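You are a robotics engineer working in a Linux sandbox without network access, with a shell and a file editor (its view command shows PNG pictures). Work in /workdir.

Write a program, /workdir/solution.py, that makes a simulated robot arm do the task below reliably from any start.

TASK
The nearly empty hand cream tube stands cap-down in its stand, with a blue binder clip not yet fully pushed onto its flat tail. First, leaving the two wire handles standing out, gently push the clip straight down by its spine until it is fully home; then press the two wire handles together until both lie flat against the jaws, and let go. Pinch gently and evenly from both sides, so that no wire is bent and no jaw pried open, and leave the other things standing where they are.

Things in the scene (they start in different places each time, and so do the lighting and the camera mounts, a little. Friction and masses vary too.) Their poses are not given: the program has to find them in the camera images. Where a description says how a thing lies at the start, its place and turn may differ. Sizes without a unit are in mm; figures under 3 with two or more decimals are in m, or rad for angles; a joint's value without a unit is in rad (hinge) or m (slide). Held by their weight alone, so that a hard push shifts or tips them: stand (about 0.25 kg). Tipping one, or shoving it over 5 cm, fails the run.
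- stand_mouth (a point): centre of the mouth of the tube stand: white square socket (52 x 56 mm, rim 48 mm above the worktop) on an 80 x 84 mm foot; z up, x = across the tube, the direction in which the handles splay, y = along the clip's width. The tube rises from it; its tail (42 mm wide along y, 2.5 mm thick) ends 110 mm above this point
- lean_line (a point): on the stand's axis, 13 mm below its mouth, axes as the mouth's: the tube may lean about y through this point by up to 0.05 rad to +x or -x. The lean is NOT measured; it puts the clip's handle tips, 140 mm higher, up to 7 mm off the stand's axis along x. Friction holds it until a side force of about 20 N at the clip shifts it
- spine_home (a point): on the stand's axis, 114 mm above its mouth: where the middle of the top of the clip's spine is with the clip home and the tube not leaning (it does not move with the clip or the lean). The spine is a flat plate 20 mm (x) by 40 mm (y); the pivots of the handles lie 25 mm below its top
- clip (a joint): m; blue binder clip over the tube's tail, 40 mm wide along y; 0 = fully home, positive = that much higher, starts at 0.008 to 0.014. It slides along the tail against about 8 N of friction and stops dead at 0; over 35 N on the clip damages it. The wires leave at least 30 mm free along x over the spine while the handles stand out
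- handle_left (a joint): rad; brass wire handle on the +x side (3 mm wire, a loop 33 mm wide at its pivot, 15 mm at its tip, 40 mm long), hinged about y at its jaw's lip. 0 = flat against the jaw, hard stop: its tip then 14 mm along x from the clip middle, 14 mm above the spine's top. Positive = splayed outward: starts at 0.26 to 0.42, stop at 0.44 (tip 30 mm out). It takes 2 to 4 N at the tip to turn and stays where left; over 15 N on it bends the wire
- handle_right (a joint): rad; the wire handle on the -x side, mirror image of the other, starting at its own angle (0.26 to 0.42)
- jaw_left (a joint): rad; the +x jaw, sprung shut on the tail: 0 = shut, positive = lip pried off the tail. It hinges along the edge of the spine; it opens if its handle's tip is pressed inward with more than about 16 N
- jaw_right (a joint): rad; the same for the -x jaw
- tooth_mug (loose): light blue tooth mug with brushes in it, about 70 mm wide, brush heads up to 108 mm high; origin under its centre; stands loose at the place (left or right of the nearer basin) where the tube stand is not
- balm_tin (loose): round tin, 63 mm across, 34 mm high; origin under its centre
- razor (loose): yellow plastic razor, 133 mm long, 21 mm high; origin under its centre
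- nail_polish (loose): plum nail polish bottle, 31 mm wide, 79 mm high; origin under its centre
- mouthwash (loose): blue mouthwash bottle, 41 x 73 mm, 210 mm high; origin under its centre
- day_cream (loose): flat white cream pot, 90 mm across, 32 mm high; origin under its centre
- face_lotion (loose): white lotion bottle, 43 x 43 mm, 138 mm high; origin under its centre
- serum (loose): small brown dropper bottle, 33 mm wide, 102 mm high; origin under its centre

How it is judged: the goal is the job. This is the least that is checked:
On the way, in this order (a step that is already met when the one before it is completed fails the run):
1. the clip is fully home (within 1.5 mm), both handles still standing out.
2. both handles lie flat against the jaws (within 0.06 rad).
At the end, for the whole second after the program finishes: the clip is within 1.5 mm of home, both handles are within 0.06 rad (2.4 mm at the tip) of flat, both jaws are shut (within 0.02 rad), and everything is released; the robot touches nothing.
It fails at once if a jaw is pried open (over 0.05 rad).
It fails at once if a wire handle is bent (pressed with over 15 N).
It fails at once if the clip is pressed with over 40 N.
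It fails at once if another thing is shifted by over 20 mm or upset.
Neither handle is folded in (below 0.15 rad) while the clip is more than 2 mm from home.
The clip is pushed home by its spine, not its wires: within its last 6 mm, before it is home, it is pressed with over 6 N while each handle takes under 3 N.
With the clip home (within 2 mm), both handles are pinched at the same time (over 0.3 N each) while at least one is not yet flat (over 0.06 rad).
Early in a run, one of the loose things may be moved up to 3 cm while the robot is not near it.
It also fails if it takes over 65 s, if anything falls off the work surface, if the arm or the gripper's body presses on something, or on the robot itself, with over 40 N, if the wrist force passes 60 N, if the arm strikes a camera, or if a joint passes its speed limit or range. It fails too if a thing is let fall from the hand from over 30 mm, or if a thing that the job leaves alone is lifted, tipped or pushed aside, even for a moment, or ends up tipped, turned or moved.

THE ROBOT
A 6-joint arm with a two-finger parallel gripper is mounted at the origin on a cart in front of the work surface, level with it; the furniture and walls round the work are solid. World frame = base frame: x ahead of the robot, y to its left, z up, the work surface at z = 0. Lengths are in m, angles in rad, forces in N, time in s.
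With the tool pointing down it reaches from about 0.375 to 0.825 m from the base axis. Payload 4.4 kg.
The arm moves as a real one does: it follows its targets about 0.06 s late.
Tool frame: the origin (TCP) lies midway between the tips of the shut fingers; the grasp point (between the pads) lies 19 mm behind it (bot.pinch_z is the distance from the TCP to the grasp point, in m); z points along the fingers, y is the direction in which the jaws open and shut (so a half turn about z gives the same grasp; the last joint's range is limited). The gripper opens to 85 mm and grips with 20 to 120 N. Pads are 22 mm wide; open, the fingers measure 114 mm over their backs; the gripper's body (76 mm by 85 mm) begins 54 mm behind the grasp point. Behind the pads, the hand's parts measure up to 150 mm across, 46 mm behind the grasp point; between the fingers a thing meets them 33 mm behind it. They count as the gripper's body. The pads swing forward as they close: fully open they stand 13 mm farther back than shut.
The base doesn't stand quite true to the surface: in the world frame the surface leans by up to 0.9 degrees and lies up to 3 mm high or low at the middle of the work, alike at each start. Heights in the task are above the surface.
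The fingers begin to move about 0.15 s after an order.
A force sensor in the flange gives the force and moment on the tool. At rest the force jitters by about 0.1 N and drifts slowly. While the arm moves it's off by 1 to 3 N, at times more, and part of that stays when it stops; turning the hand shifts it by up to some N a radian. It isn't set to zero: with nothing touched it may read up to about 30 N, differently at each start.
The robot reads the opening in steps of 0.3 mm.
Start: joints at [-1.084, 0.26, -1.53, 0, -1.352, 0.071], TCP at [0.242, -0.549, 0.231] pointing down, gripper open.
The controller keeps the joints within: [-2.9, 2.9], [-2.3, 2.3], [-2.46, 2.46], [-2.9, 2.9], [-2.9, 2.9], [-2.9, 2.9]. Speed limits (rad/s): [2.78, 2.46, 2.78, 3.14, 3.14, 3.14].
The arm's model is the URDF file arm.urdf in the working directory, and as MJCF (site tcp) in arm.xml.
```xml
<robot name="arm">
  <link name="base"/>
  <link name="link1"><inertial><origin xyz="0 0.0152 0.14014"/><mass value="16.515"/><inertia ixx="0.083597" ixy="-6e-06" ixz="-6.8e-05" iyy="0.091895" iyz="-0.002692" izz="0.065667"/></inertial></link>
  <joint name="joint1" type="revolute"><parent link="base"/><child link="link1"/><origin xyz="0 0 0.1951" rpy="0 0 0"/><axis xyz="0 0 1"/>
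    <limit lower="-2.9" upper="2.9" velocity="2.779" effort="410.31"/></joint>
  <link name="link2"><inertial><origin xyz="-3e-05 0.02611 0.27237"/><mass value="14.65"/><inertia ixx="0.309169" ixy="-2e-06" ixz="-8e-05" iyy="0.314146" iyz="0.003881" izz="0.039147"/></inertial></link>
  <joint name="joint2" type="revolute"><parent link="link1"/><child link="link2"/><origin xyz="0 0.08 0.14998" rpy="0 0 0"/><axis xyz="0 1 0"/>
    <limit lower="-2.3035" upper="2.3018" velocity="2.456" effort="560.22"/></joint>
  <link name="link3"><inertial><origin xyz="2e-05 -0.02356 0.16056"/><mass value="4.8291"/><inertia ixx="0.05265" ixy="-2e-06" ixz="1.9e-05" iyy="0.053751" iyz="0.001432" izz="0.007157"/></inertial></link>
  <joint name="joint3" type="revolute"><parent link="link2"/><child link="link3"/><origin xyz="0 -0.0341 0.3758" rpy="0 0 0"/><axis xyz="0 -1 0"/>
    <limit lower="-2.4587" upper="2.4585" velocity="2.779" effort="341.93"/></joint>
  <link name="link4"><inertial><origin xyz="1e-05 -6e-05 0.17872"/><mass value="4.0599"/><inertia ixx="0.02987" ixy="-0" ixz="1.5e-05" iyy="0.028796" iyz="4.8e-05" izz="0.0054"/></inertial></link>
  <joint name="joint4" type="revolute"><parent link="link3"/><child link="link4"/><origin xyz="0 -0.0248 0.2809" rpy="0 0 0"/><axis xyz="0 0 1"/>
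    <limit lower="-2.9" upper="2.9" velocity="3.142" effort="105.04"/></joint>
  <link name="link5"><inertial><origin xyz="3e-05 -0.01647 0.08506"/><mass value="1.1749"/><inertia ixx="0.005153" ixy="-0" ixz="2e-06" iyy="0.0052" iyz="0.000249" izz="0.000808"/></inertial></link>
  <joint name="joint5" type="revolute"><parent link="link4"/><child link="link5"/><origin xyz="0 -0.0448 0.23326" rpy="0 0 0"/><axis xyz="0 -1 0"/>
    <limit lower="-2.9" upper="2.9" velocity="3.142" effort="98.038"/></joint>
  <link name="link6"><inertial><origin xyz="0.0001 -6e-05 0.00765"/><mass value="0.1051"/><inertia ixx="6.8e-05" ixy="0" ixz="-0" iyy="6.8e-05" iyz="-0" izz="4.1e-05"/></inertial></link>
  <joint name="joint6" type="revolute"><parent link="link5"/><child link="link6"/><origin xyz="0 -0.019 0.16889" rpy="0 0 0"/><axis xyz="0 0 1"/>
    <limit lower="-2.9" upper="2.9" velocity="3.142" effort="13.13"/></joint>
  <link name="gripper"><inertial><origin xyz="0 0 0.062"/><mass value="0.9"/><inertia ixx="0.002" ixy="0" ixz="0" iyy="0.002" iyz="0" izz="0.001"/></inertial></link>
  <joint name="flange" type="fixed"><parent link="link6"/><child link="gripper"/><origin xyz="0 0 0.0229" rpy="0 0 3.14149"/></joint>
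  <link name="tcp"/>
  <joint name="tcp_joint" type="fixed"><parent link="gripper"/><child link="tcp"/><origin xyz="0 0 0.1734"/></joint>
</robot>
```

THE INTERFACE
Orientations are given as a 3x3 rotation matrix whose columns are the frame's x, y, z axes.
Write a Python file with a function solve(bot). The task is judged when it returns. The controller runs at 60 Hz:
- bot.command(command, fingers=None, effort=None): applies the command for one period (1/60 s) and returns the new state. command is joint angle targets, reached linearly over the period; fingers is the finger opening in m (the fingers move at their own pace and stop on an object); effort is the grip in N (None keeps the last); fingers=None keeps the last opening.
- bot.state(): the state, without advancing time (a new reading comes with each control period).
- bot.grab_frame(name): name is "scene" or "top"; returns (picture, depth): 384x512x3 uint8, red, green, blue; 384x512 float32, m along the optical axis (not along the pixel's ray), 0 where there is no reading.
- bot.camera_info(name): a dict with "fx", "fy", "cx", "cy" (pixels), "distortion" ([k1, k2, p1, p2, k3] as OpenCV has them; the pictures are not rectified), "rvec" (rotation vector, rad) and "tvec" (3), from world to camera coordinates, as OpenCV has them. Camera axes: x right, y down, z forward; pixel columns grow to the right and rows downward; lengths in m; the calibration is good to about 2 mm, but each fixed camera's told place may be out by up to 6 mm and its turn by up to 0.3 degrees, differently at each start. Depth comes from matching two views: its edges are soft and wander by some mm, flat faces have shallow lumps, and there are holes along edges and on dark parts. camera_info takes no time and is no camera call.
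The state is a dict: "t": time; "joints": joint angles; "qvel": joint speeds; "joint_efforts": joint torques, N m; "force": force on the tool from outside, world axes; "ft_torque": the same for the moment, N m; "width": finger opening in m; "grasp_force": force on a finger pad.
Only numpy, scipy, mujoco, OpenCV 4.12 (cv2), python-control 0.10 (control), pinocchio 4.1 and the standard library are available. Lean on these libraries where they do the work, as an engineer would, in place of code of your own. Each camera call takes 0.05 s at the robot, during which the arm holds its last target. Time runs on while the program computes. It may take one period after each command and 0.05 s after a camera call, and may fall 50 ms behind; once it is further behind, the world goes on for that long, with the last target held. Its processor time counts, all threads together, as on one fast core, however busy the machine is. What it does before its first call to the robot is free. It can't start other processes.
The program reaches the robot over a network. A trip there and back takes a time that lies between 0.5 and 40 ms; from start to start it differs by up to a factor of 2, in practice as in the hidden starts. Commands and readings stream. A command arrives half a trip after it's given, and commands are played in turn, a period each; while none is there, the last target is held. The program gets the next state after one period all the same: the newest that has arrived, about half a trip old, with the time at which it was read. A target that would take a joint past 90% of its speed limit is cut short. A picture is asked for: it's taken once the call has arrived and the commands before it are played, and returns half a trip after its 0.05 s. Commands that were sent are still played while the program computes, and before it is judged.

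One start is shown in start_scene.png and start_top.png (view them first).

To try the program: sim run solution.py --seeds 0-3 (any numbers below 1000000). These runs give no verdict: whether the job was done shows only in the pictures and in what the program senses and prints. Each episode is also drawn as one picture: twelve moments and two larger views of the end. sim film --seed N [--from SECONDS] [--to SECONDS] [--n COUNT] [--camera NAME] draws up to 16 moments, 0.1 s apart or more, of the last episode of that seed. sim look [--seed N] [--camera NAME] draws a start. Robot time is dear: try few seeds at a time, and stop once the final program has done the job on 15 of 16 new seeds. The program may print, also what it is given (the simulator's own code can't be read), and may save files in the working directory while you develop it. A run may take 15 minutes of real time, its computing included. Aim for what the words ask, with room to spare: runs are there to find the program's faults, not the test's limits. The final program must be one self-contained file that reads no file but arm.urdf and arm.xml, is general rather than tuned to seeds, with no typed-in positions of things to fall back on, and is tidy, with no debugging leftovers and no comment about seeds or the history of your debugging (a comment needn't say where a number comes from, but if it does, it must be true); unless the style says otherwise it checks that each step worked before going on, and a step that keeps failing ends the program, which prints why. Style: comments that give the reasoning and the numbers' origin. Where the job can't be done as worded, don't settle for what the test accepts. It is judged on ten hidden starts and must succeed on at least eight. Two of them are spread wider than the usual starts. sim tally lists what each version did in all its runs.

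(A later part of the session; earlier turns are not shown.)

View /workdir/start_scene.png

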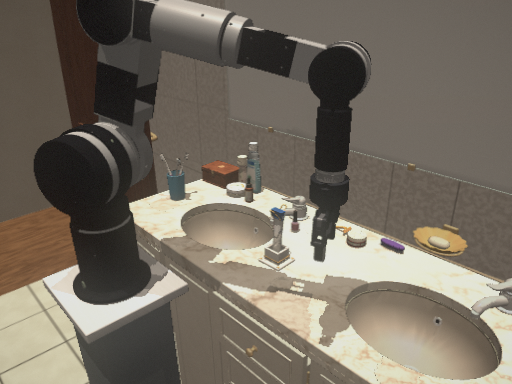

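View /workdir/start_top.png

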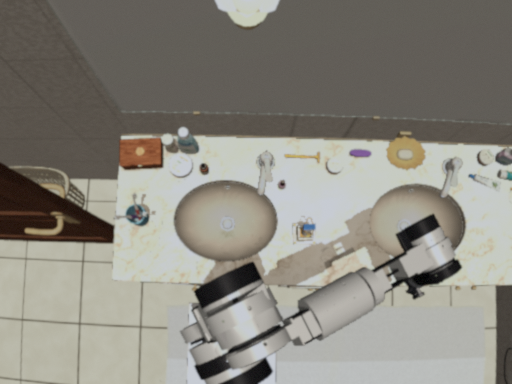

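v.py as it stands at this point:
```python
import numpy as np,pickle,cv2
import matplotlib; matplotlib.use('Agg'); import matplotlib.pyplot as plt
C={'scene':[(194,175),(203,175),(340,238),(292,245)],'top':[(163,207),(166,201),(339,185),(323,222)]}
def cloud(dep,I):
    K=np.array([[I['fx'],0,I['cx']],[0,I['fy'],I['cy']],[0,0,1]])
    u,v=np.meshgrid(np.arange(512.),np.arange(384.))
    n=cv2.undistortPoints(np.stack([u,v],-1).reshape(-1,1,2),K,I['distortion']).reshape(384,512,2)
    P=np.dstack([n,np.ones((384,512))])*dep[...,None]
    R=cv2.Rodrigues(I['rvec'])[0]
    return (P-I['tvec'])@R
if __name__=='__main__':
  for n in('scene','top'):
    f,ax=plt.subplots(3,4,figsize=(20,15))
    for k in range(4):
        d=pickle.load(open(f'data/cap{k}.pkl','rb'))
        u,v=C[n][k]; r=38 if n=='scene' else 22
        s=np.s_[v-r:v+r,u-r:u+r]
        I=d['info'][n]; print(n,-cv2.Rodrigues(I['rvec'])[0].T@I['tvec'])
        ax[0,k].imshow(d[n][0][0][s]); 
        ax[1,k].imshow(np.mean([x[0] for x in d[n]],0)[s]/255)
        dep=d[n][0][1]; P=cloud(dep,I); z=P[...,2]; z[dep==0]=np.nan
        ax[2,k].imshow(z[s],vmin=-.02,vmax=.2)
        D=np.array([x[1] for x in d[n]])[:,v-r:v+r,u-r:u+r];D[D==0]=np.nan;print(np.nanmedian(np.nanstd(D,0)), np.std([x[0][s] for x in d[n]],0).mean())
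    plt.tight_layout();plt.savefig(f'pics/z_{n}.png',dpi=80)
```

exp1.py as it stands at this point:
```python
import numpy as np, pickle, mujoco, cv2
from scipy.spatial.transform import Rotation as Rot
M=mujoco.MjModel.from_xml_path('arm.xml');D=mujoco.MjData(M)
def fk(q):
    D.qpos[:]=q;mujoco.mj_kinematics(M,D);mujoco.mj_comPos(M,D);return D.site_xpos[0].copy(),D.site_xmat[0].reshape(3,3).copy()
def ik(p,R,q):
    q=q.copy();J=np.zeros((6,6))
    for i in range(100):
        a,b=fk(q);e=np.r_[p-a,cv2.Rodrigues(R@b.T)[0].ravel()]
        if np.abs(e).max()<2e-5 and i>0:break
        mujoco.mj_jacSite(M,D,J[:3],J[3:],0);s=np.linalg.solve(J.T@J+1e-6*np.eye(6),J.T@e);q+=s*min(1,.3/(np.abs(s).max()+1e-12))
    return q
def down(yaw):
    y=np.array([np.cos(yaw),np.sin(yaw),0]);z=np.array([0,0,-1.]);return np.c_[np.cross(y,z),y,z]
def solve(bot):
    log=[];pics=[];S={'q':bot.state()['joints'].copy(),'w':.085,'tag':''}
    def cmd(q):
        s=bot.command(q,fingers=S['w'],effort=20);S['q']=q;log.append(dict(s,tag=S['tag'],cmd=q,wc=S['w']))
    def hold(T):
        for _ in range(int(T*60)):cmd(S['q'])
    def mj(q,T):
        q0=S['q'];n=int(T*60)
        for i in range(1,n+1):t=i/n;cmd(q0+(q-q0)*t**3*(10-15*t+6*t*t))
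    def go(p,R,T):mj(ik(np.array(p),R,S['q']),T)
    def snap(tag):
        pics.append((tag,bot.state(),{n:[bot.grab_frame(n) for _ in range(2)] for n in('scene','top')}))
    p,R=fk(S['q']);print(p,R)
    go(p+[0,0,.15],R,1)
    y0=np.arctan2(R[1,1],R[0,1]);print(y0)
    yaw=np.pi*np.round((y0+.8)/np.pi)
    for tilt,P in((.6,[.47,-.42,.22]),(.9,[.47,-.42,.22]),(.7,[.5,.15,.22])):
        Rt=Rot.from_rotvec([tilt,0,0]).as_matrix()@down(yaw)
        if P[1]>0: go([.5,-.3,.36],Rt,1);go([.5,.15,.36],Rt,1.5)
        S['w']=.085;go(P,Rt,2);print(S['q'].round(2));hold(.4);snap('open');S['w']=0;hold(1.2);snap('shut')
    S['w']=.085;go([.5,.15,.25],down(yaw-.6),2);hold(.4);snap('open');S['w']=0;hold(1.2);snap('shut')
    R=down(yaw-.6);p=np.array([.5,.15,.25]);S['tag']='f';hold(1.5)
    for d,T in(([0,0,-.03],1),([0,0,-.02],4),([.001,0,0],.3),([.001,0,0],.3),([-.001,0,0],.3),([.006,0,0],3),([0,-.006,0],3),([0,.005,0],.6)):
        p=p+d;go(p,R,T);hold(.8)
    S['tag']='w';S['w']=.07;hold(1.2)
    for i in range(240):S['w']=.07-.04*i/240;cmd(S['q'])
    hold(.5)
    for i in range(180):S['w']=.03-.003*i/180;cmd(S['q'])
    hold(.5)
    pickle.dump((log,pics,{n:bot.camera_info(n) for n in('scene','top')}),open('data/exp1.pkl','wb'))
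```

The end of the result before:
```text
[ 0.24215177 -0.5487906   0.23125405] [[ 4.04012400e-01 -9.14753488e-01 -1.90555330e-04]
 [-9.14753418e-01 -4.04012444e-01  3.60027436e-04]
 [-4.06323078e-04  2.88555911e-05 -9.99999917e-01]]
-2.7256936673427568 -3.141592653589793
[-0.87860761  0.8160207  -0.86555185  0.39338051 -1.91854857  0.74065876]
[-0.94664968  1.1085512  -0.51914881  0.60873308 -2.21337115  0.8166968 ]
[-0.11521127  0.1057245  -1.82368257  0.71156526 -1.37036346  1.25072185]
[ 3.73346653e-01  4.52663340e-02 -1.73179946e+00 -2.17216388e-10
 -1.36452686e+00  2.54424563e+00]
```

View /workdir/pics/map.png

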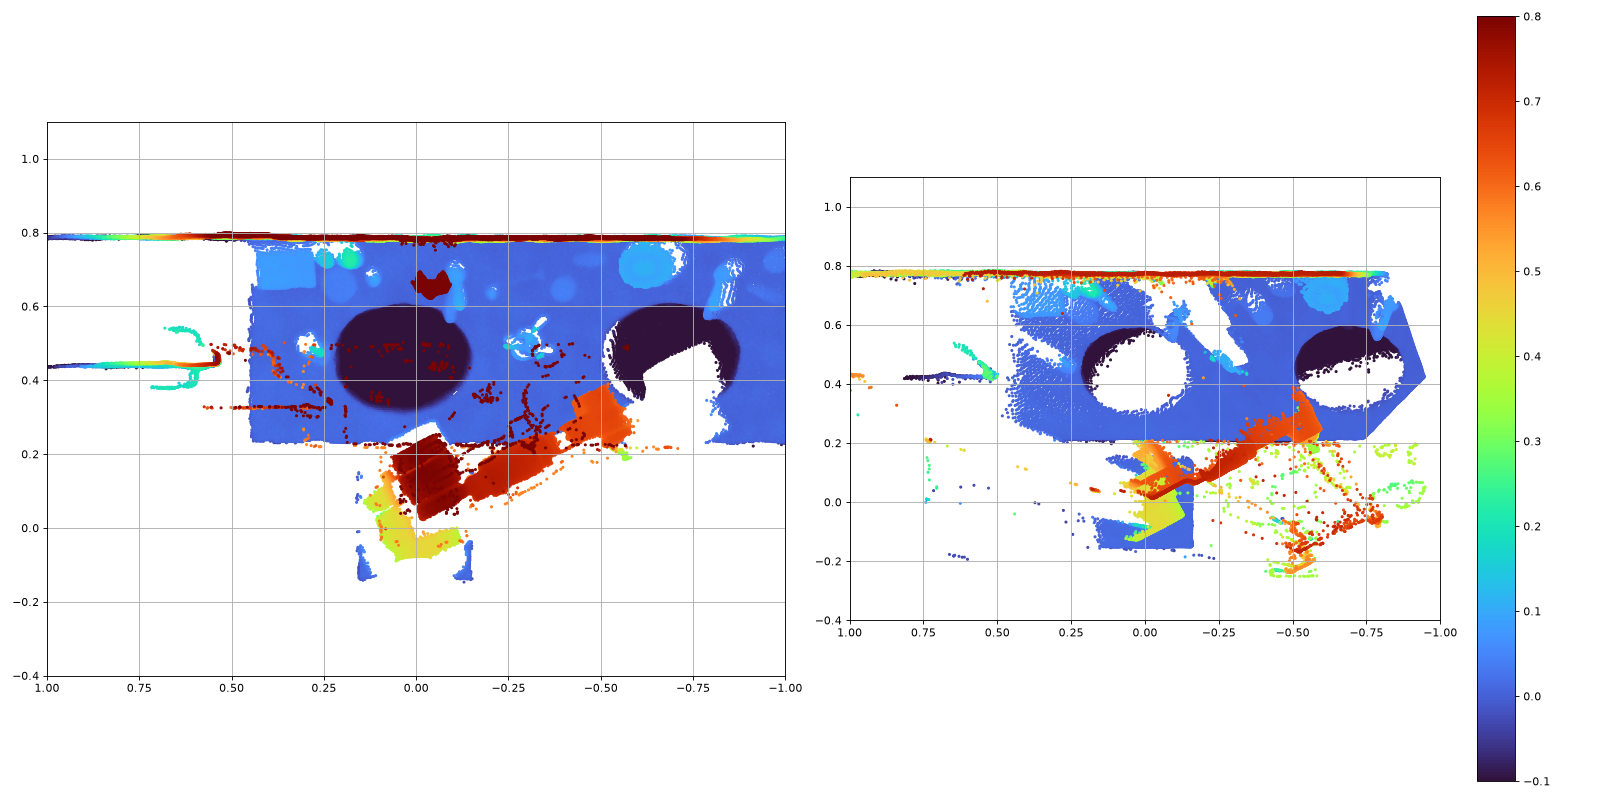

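```bash
cd /workdir; sim run exp1.py --seeds 0; cat > v3.py <<'E'
from v import *
from exp1 import fk
log,pics,info=pickle.load(open('data/exp1.pkl','rb'))
def proj(P,I):
    K=np.array([[I['fx'],0,I['cx']],[0,I['fy'],I['cy']],[0,0,1]])
    return cv2.projectPoints(np.array(P,float).reshape(-1,3),I['rvec'],I['tvec'],K,I['distortion'])[0].reshape(-1,2)
f,ax=plt.subplots(4,4,figsize=(20,20))
for i,(tag,s,im) in enumerate(pics):
    p,R=fk(s['joints']);print(s['width'])
    for j,n in enumerate(('top','scene')):
        a=ax[2*j+i%2,i//2];u,v=proj(p,info[n])[0];a.imshow((im[n][0][0]/255)**.7);a.plot(u,v,'r+');a.set_xlim(u-30,u+30);a.set_ylim(v+25,v-35)
plt.tight_layout();plt.savefig('pics/a.png',dpi=75)
f,ax=plt.subplots(5,1,figsize=(20,16))
L=[l for l in log if l['tag']];t=np.array([l['t'] for l in L])
g=lambda k:np.array([l[k] for l in L])
ax[0].plot(t,g('force')-g('force')[0]);ax[1].plot(t,g('ft_torque')-g('ft_torque')[0])
P=np.array([fk(q)[0] for q in g('joints')]);C=np.array([fk(q)[0] for q in g('cmd')]);ax[2].plot(t,(P-P[0])*1e3);ax[2].plot(t,(C-P[0])*1e3,':')
ax[3].plot(t,g('width'));ax[3].plot(t,g('wc'));ax[4].plot(t,g('grasp_force'))
print((P-C)[-1],P[-60:].std(0),np.c_[g('wc'),g('width')][-220::10])
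for a in ax:a.grid()
plt.tight_layout();plt.savefig('pics/b.png',dpi=80)
E
python3 v3.py
```

View /workdir/pics/a.png

View /workdir/pics/b.png

```text
seed 0: ran (51.62 s, 0.42 s of it while the program computed)
  peaks (forces smoothed over 0.04 s; joint_speed as a share of its limit): {'wrist_N': 1.63, 'joint_speed': 0.42}
  printed:
    [ 0.24220743 -0.54861739  0.23076179] [[ 4.03944996e-01 -9.14783193e-01 -3.86349032e-04]
     [-9.14782740e-01 -4.03945180e-01  9.10880768e-04]
     [-9.89322247e-04 -1.45203020e-05 -9.99999511e-01]]
    -2.7257671983369356
    [-0.88  0.82 -0.87  0.39 -1.92  0.74]
    [-0.95  1.11 -0.52  0.61 -2.21  0.82]
    [-0.12  0.11 -1.82  0.71 -1.37  1.25]
seed 0 drawn, picture: /workdir/pics/film_5_0.png
1 run
0.08496000000000001
0.0
0.08496000000000001
0.0
0.08496000000000001
0.0
0.08496000000000001
0.0
[ 1.47975689e-04  7.30908342e-05 -3.24318099e-04] [2.18794522e-05 1.71778668e-05 2.08513337e-05] [[0.03016667 0.03009   ]
 [0.03       0.03009   ]
 [0.02983333 0.03009   ]
 [0.02966667 0.029795  ]
 [0.0295     0.029795  ]
 [0.02933333 0.0295    ]
 [0.02916667 0.029205  ]
 [0.029      0.029205  ]
 [0.02883333 0.02891   ]
 [0.02866667 0.02891   ]
 [0.0285     0.028615  ]
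 [0.02833333 0.028615  ]
 [0.02816667 0.02832   ]
 [0.028      0.02832   ]
 [0.02783333 0.028025  ]
 [0.02766667 0.02773   ]
 [0.0275     0.02773   ]
 [0.02733333 0.027435  ]
 [0.02716667 0.027435  ]
 [0.02701667 0.02714   ]
 [0.02701667 0.02714   ]
 [0.02701667 0.02714   ]]
```

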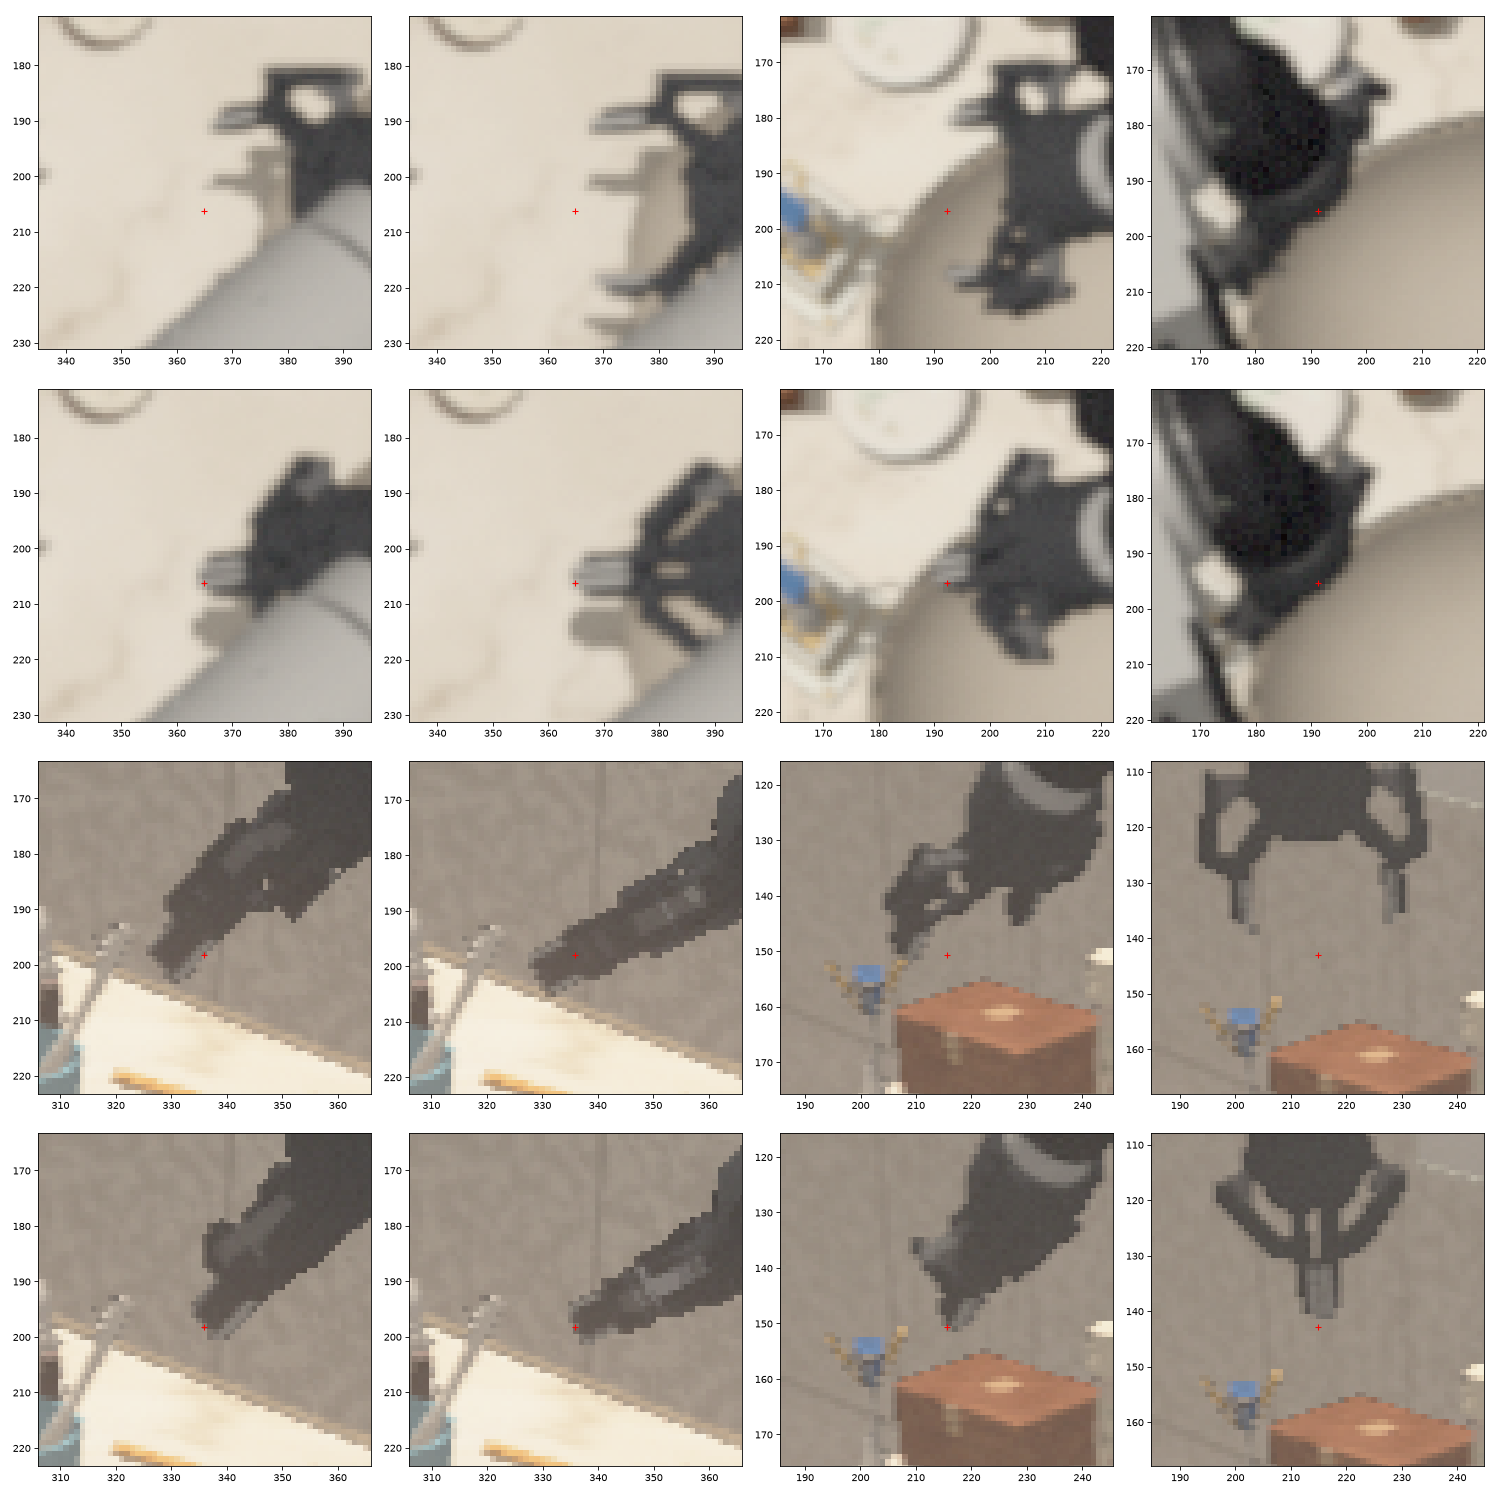

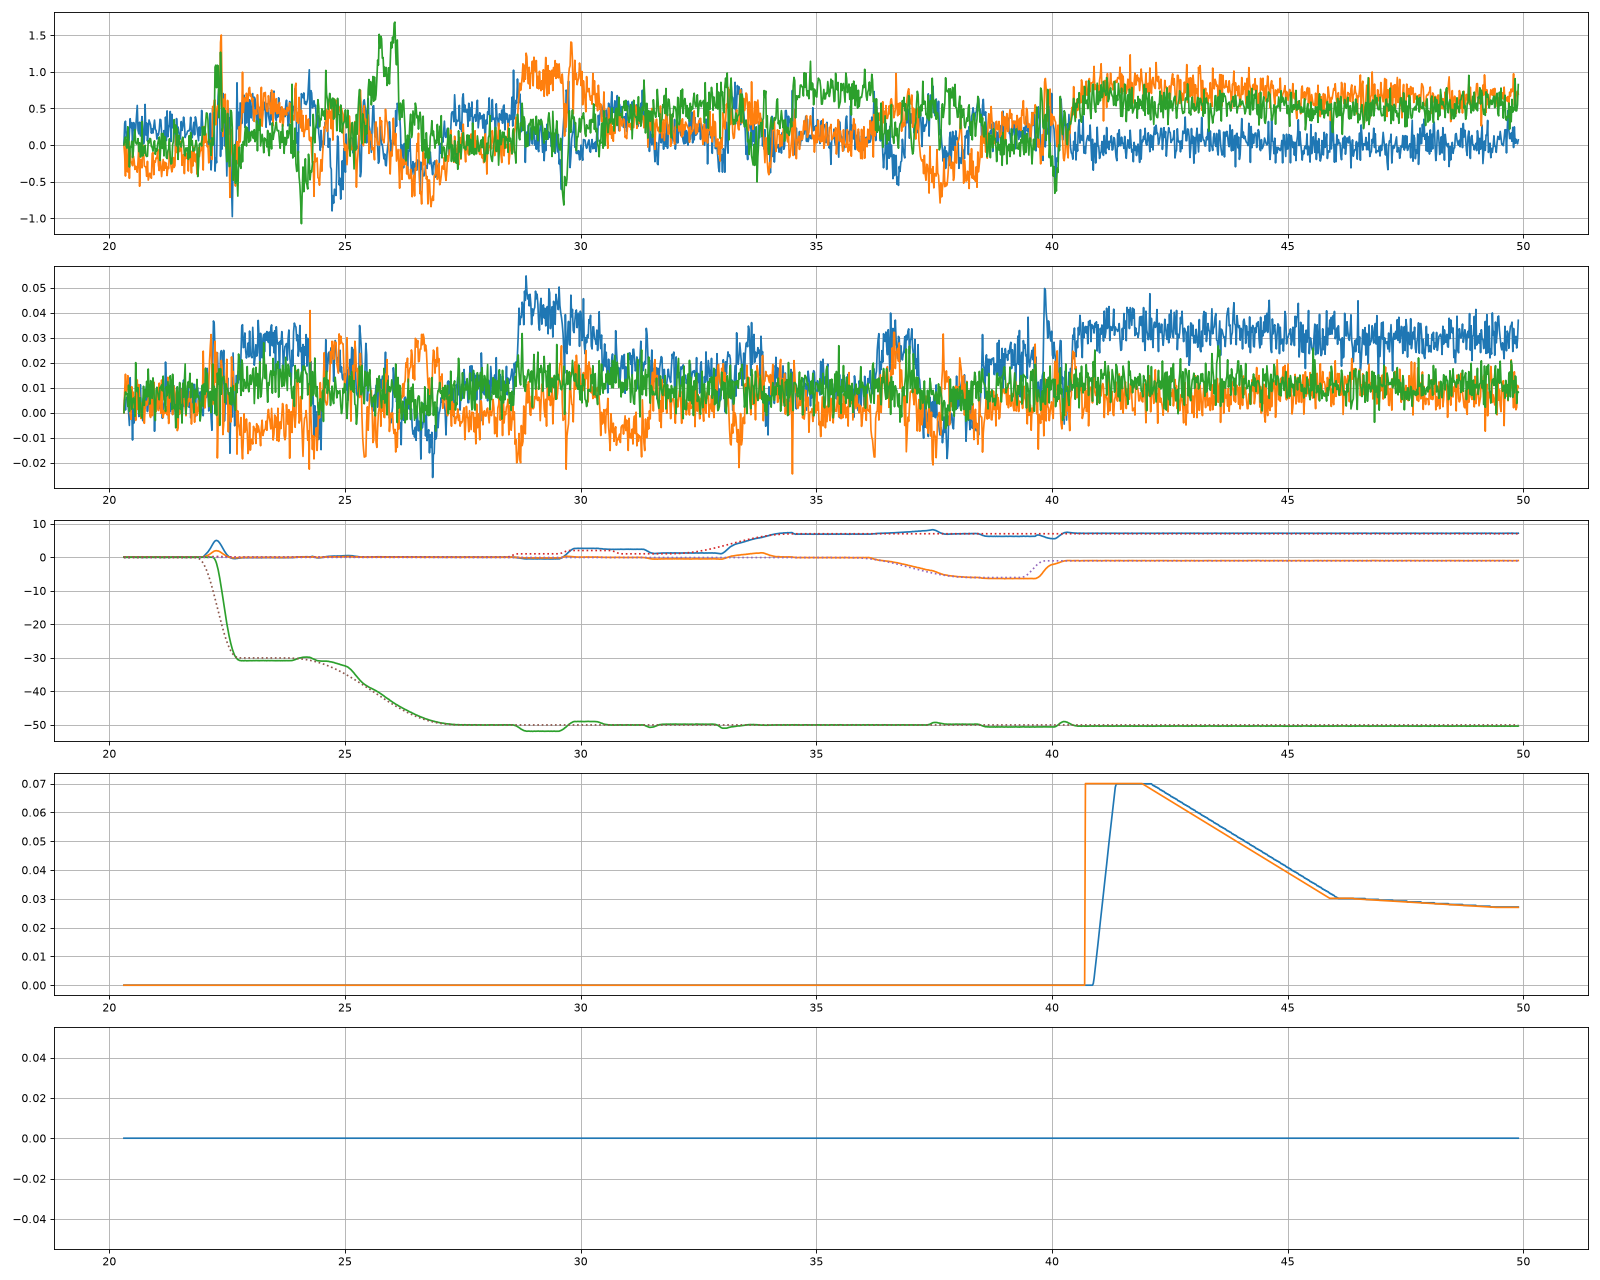

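```bash
cd /workdir; cat > v4.py <<'E'
from v import *
log,pics,info=pickle.load(open('data/exp1.pkl','rb'))
L=[l for l in log if l['tag']=='f'];g=lambda k:np.array([l[k] for l in L]);t=g('t')
f,ax=plt.subplots(6,2,figsize=(22,18))
for j in range(6):
    e=g('cmd')[:,j]-g('joints')[:,j]
    ax[j,0].plot(t,e*1e3);ax[j,0].plot(t,np.clip(g('qvel')[:,j]*100,-3,3),alpha=.5);ax[j,0].grid();ax[j,1].plot(t,g('joint_efforts')[:,j]);ax[j,1].grid()
plt.tight_layout();plt.savefig('pics/a.png',dpi=75)
F=g('force');T=g('ft_torque');sm=lambda x:x[:len(x)//10*10].reshape(-1,10,3).mean(1)
F=sm(F);T=sm(T);F-=F.mean(0);T-=T.mean(0)
A=np.linalg.lstsq(F,T,rcond=None)[0];print(A.T.round(4),T.std(0),(T-F@A).std(0))
f,ax=plt.subplots(3,2,figsize=(22,12))
for j in range(3):
  for k,(a,b) in enumerate(((21.7,25.5),(28,35))):
    m=(t>a)&(t<b);ax[j,k].plot(t[m],g('cmd')[m,j]*1e3);ax[j,k].plot(t[m],g('joints')[m,j]*1e3);ax[j,k].grid()
plt.tight_layout();plt.savefig('pics/b.png',dpi=75)
E
python3 v4.py
```

View /workdir/pics/a.png

View /workdir/pics/b.png

```text
[[ 0.0011  0.0312 -0.0061]
 [-0.0334 -0.0002 -0.0052]
 [ 0.0069  0.0057 -0.0002]] [0.01132282 0.00765479 0.00304587] [0.00286945 0.00308872 0.00167911]
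```

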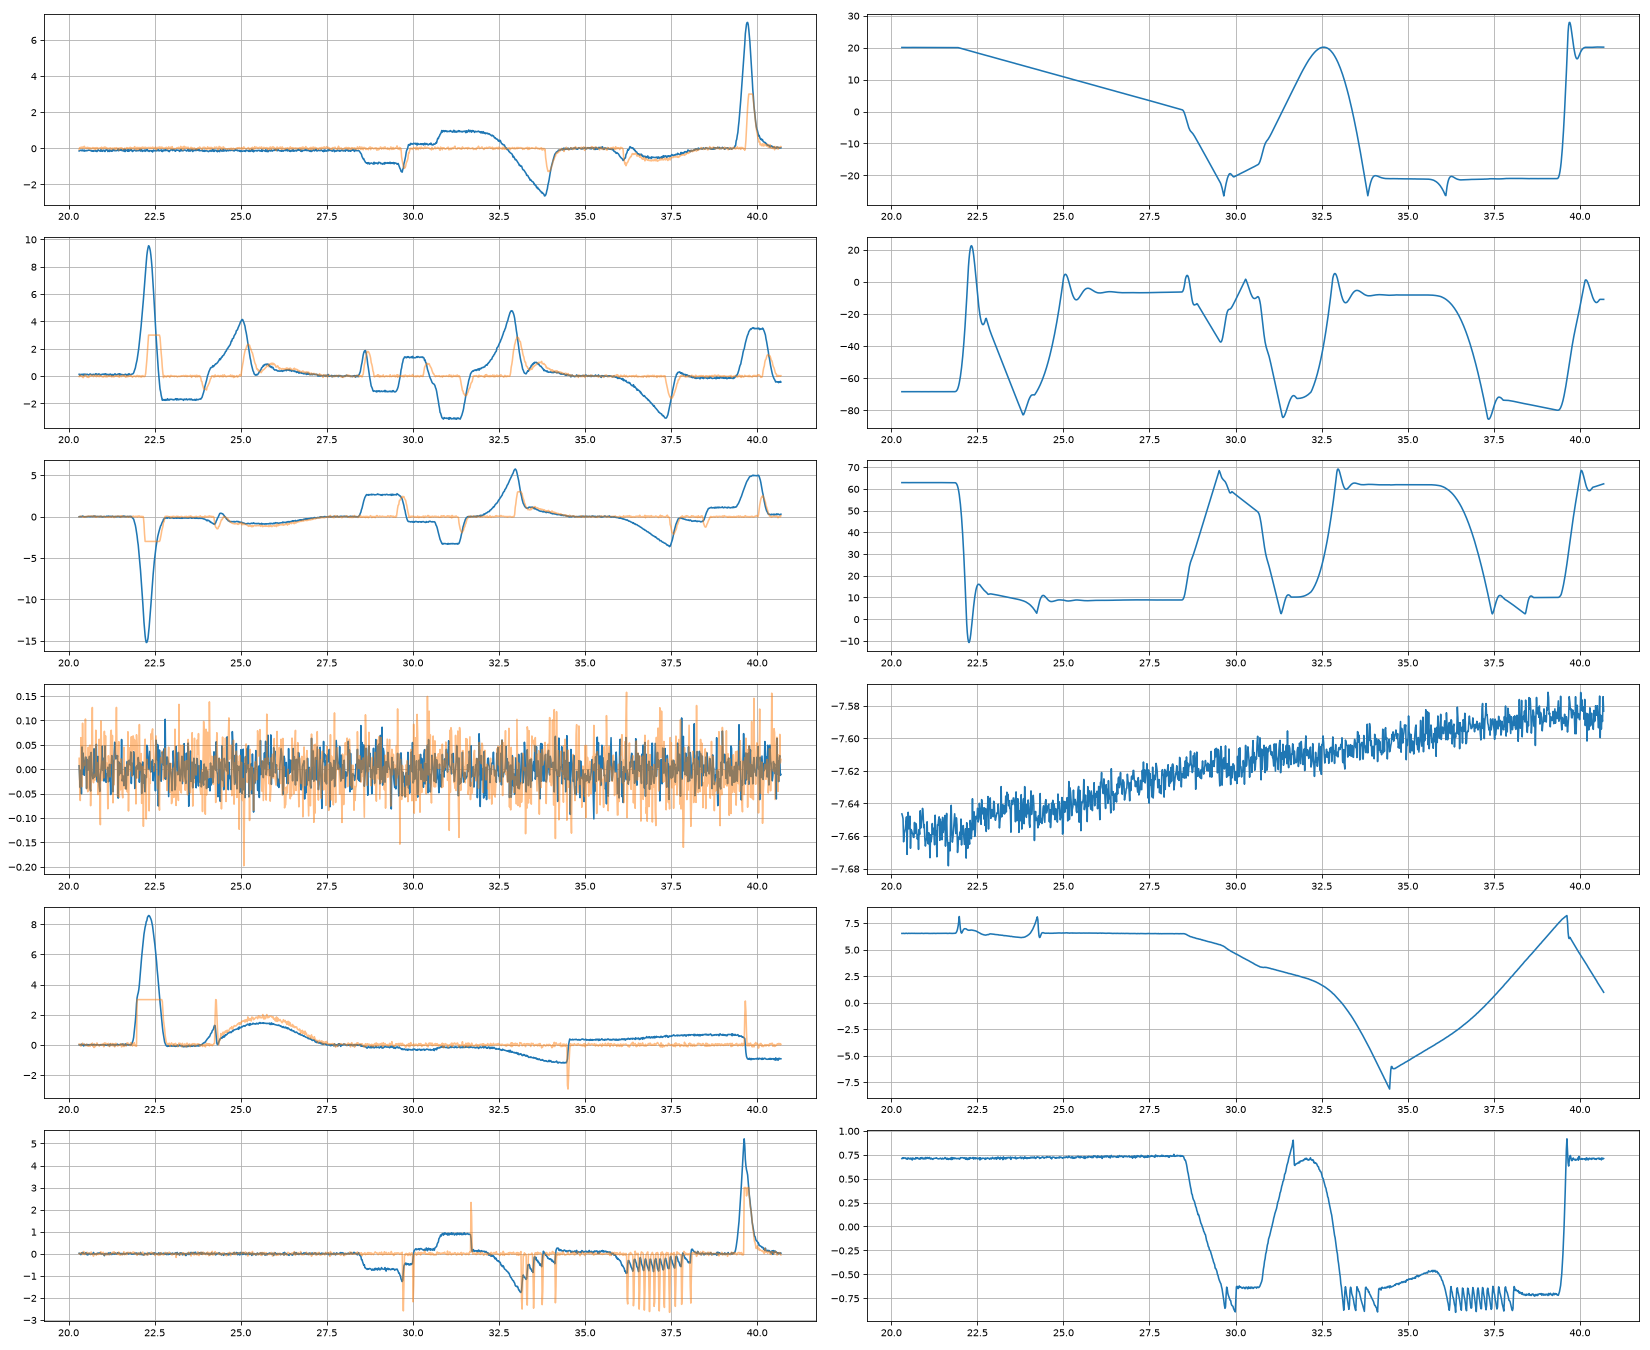

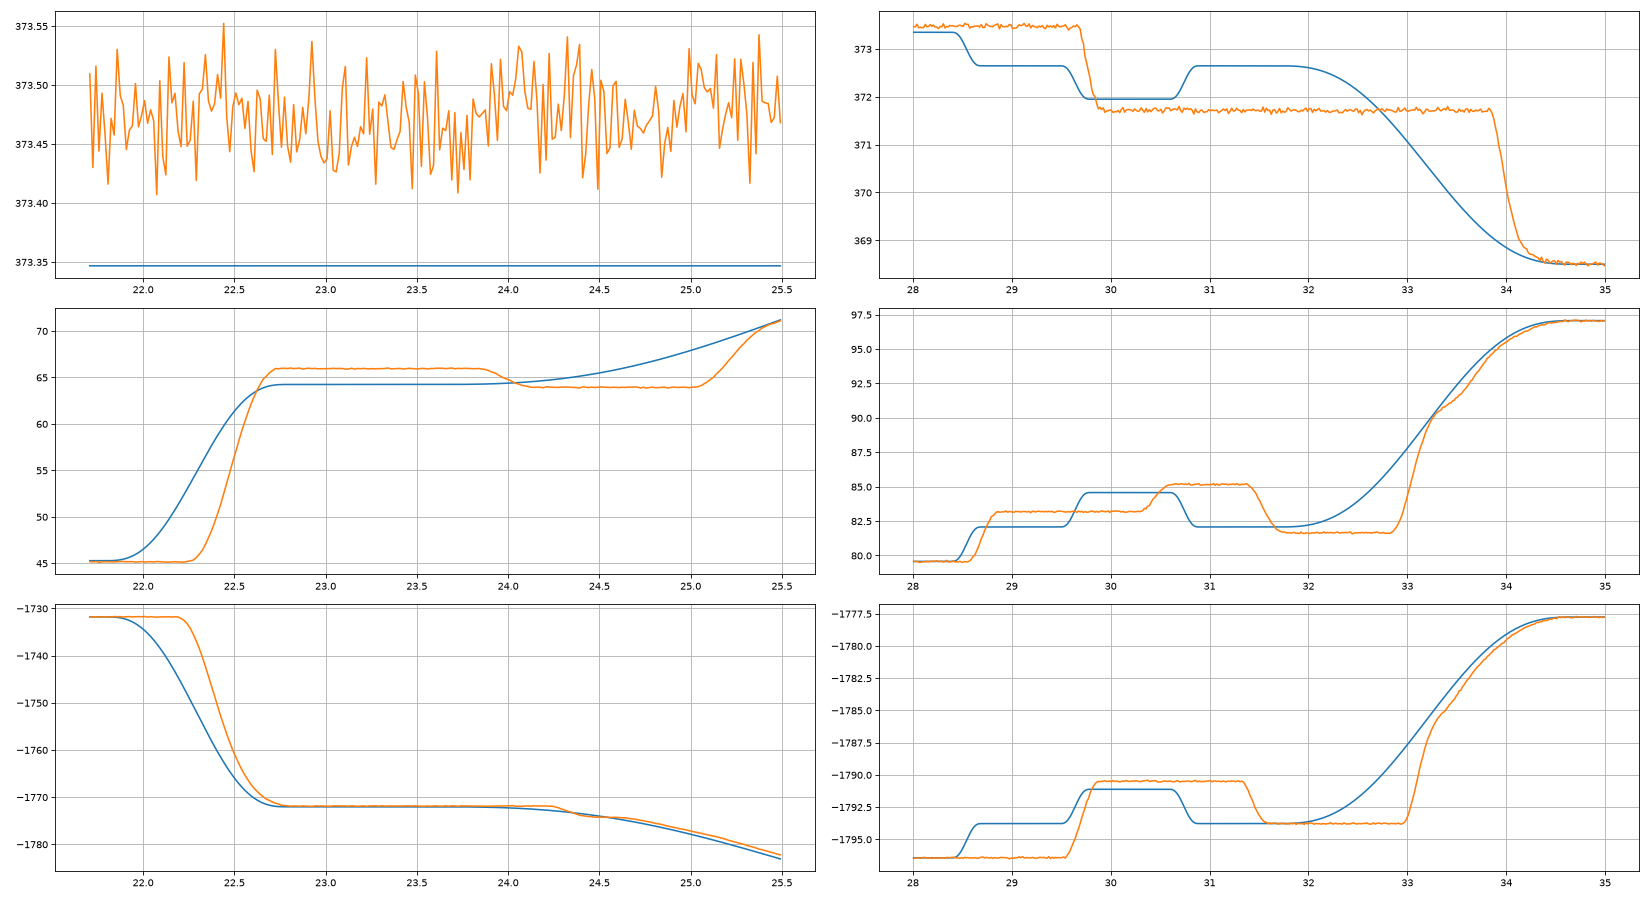

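```bash
cd /workdir; cat > id.py <<'E'
from v import *
from exp1 import M,D
import mujoco
from scipy.signal import lfilter
log,pics,info=pickle.load(open('data/exp1.pkl','rb'))
L=[l for l in log if l['tag']=='f'];g=lambda k:np.array([l[k] for l in L]);t=g('t');print(np.unique(np.diff(t).round(4),return_counts=True))
q,c,tau,v=g('joints'),g('cmd'),g('joint_efforts'),g('qvel')
def grav(q):
    D.qpos[:]=q;D.qvel[:]=0;mujoco.mj_forward(M,D);return D.qfrc_bias.copy()
G=np.array([grav(x) for x in q]);Mm=np.zeros((6,6));mujoco.mj_fullM(M,Mm,D.qM) if hasattr(D,'qM') else 0;print(np.diag(Mm))
n=np.arange(len(t))
for j in range(6):
    best=[]
    for d in np.arange(0,6,.25):
      for a in (0,.3,.5,.6,.7):
        cc=np.interp(n-d,n,c[:,j]);cc=lfilter([1-a],[1,-a],cc-cc[0])+cc[0]
        e=cc-q[:,j];cv=np.gradient(cc)*60
        A=np.c_[e,np.cumsum(e)/60,cv,-v[:,j],np.gradient(cv)*60,np.ones(len(e)),n/60]
        y=tau[:,j]-G[:,j];x=np.linalg.lstsq(A,y,rcond=None)[0];best.append(((y-A@x).std(),d,a,x.round(1)))
    best.sort(key=lambda b:b[0]);print(j,best[0],best[1][:3],best[2][:3])
    mv=np.abs(v[:,j])>.004
    for s in(1,-1):
        m=mv&(np.sign(v[:,j])==s)
        if m.any():print('   fr',s,np.median(y[m]).round(2),(s*np.max(s*y)).round(2))
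L=[l for l in log];v=g('qvel');q=g('joints');y=g('joint_efforts')-np.array([grav(x) for x in q])
f,ax=plt.subplots(2,3,figsize=(20,12))
for j,a in enumerate(ax.ravel()):a.plot(v[:,j],y[:,j],'.-',ms=2,lw=.3);a.grid()
plt.tight_layout();plt.savefig('pics/a.png',dpi=70)
E
python3 id.py
```

```text
(array([0.0166, 0.0167]), array([407, 816]))
Traceback (most recent call last):
  File "/workdir/id.py", line 10, in <module>
    G=np.array([grav(x) for x in q]);Mm=np.zeros((6,6));mujoco.mj_fullM(M,Mm,D.qM) if hasattr(D,'qM') else 0;print(np.diag(Mm))
                                                        ~~~~~~~~~~~~~~~^^^^^^^^^^^
TypeError: mj_fullM(): incompatible function arguments. The following argument types are supported:
    1. (m: mujoco._structs.MjModel, d: mujoco._structs.MjData, dst: typing.Annotated[numpy.typing.NDArray[numpy.float64], "[m, n]", "flags.writeable", "flags.c_contiguous"]) -> None

Invoked with: <mujoco._structs.MjModel object at 0x7fddac2cc9b0>, array([[0., 0., 0., 0., 0., 0.],
       [0., 0., 0., 0., 0., 0.],
       [0., 0., 0., 0., 0., 0.],
       [0., 0., 0., 0., 0., 0.],
       [0., 0., 0., 0., 0., 0.],
       [0., 0., 0., 0., 0., 0.]]), array([ 2.18655184e+01,  6.48456040e+01, -4.68333414e-01,  2.06251082e+01,
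       -1.40326162e+00,  1.21673370e-02,  1.08309221e+00, -7.67780812e-02,
        6.61947660e-02,  1.70462528e-01,  7.57012655e-01, -6.64278259e-03,
        1.30560006e-01, -8.05185825e-04,  1.48055706e-02,  9.33410014e-02,
        1.97005857e-06,  3.11541975e-04,  3.68259548e-06,  4.91363433e-07,
       -1.04319536e-03])
```

```bash
cd /workdir; sed -i 's/mujoco.mj_fullM(M,Mm,D.qM) if hasattr(D,.qM.) else 0/mujoco.mj_fullM(M,D,Mm)/' id.py; python3 id.py
```

View /workdir/pics/a.png

```text
(array([0.0166, 0.0167]), array([407, 816]))
[21.86551841 64.84560402 20.62510819  1.08309221  0.75701266  0.093341  ]
0 (np.float64(0.7227136566762993), np.float64(4.5), 0, array([5.52810e+03, 2.31319e+04, 4.57100e+02, 4.35600e+02, 6.60000e+00,
       2.47000e+01, 0.00000e+00])) (np.float64(0.7230825375075002), np.float64(3.5), 0.5) (np.float64(0.7234997550454536), np.float64(3.0), 0.6)
   fr 1 18.86 27.88
   fr -1 -21.15 -26.42
1 (np.float64(1.6781084188022422), np.float64(4.25), 0.3, array([ 7.41590e+03,  3.16707e+04,  5.47500e+02,  6.07900e+02,
        1.40000e+00, -3.26000e+01, -3.00000e-01])) (np.float64(1.6879881041258125), np.float64(2.25), 0.7) (np.float64(1.6880941343913412), np.float64(4.75), 0)
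   fr 1 34.95 62.32
   fr -1 -33.13 -42.64
2 (np.float64(3.7149784848160126), np.float64(3.5), 0.6, array([ 3.32610e+03,  1.98725e+04,  4.18300e+02,  2.92200e+02,
        4.70000e+00,  2.69000e+01, -7.00000e-01])) (np.float64(3.7166103464120357), np.float64(4.0), 0.5) (np.float64(3.7192435667111394), np.float64(5.0), 0)
   fr 1 26.79 33.96
   fr -1 -26.7 -46.96
3 (np.float64(0.007832466697242874), np.float64(0.0), 0, array([ 1.03000e+01, -1.69700e+02,  4.09829e+04, -6.00000e-01,
        8.48900e+03, -6.40000e+00,  0.00000e+00])) (np.float64(0.007833196039955349), np.float64(0.25), 0) (np.float64(0.007833664566397471), np.float64(0.0), 0.3)
4 (np.float64(0.07191963311064299), np.float64(4.25), 0.3, array([1.2702e+03, 5.6050e+03, 2.8400e+01, 2.8000e+01, 5.0000e-01,
       6.6000e+00, 0.0000e+00])) (np.float64(0.14252607777130757), np.float64(2.25), 0.7) (np.float64(0.18278038214569436), np.float64(3.25), 0.6)
   fr 1 6.55 8.22
   fr -1 -6.2 -8.16
5 (np.float64(0.05107612158725831), np.float64(2.25), 0.7, array([ 3.2060e+02,  1.6108e+03,  6.9000e+00,  2.9000e+00, -0.0000e+00,
        8.0000e-01, -0.0000e+00])) (np.float64(0.05109069094259287), np.float64(4.25), 0.3) (np.float64(0.05170931539036691), np.float64(3.25), 0.6)
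   fr 1 0.7 0.92
   fr -1 -0.69 -0.9
```

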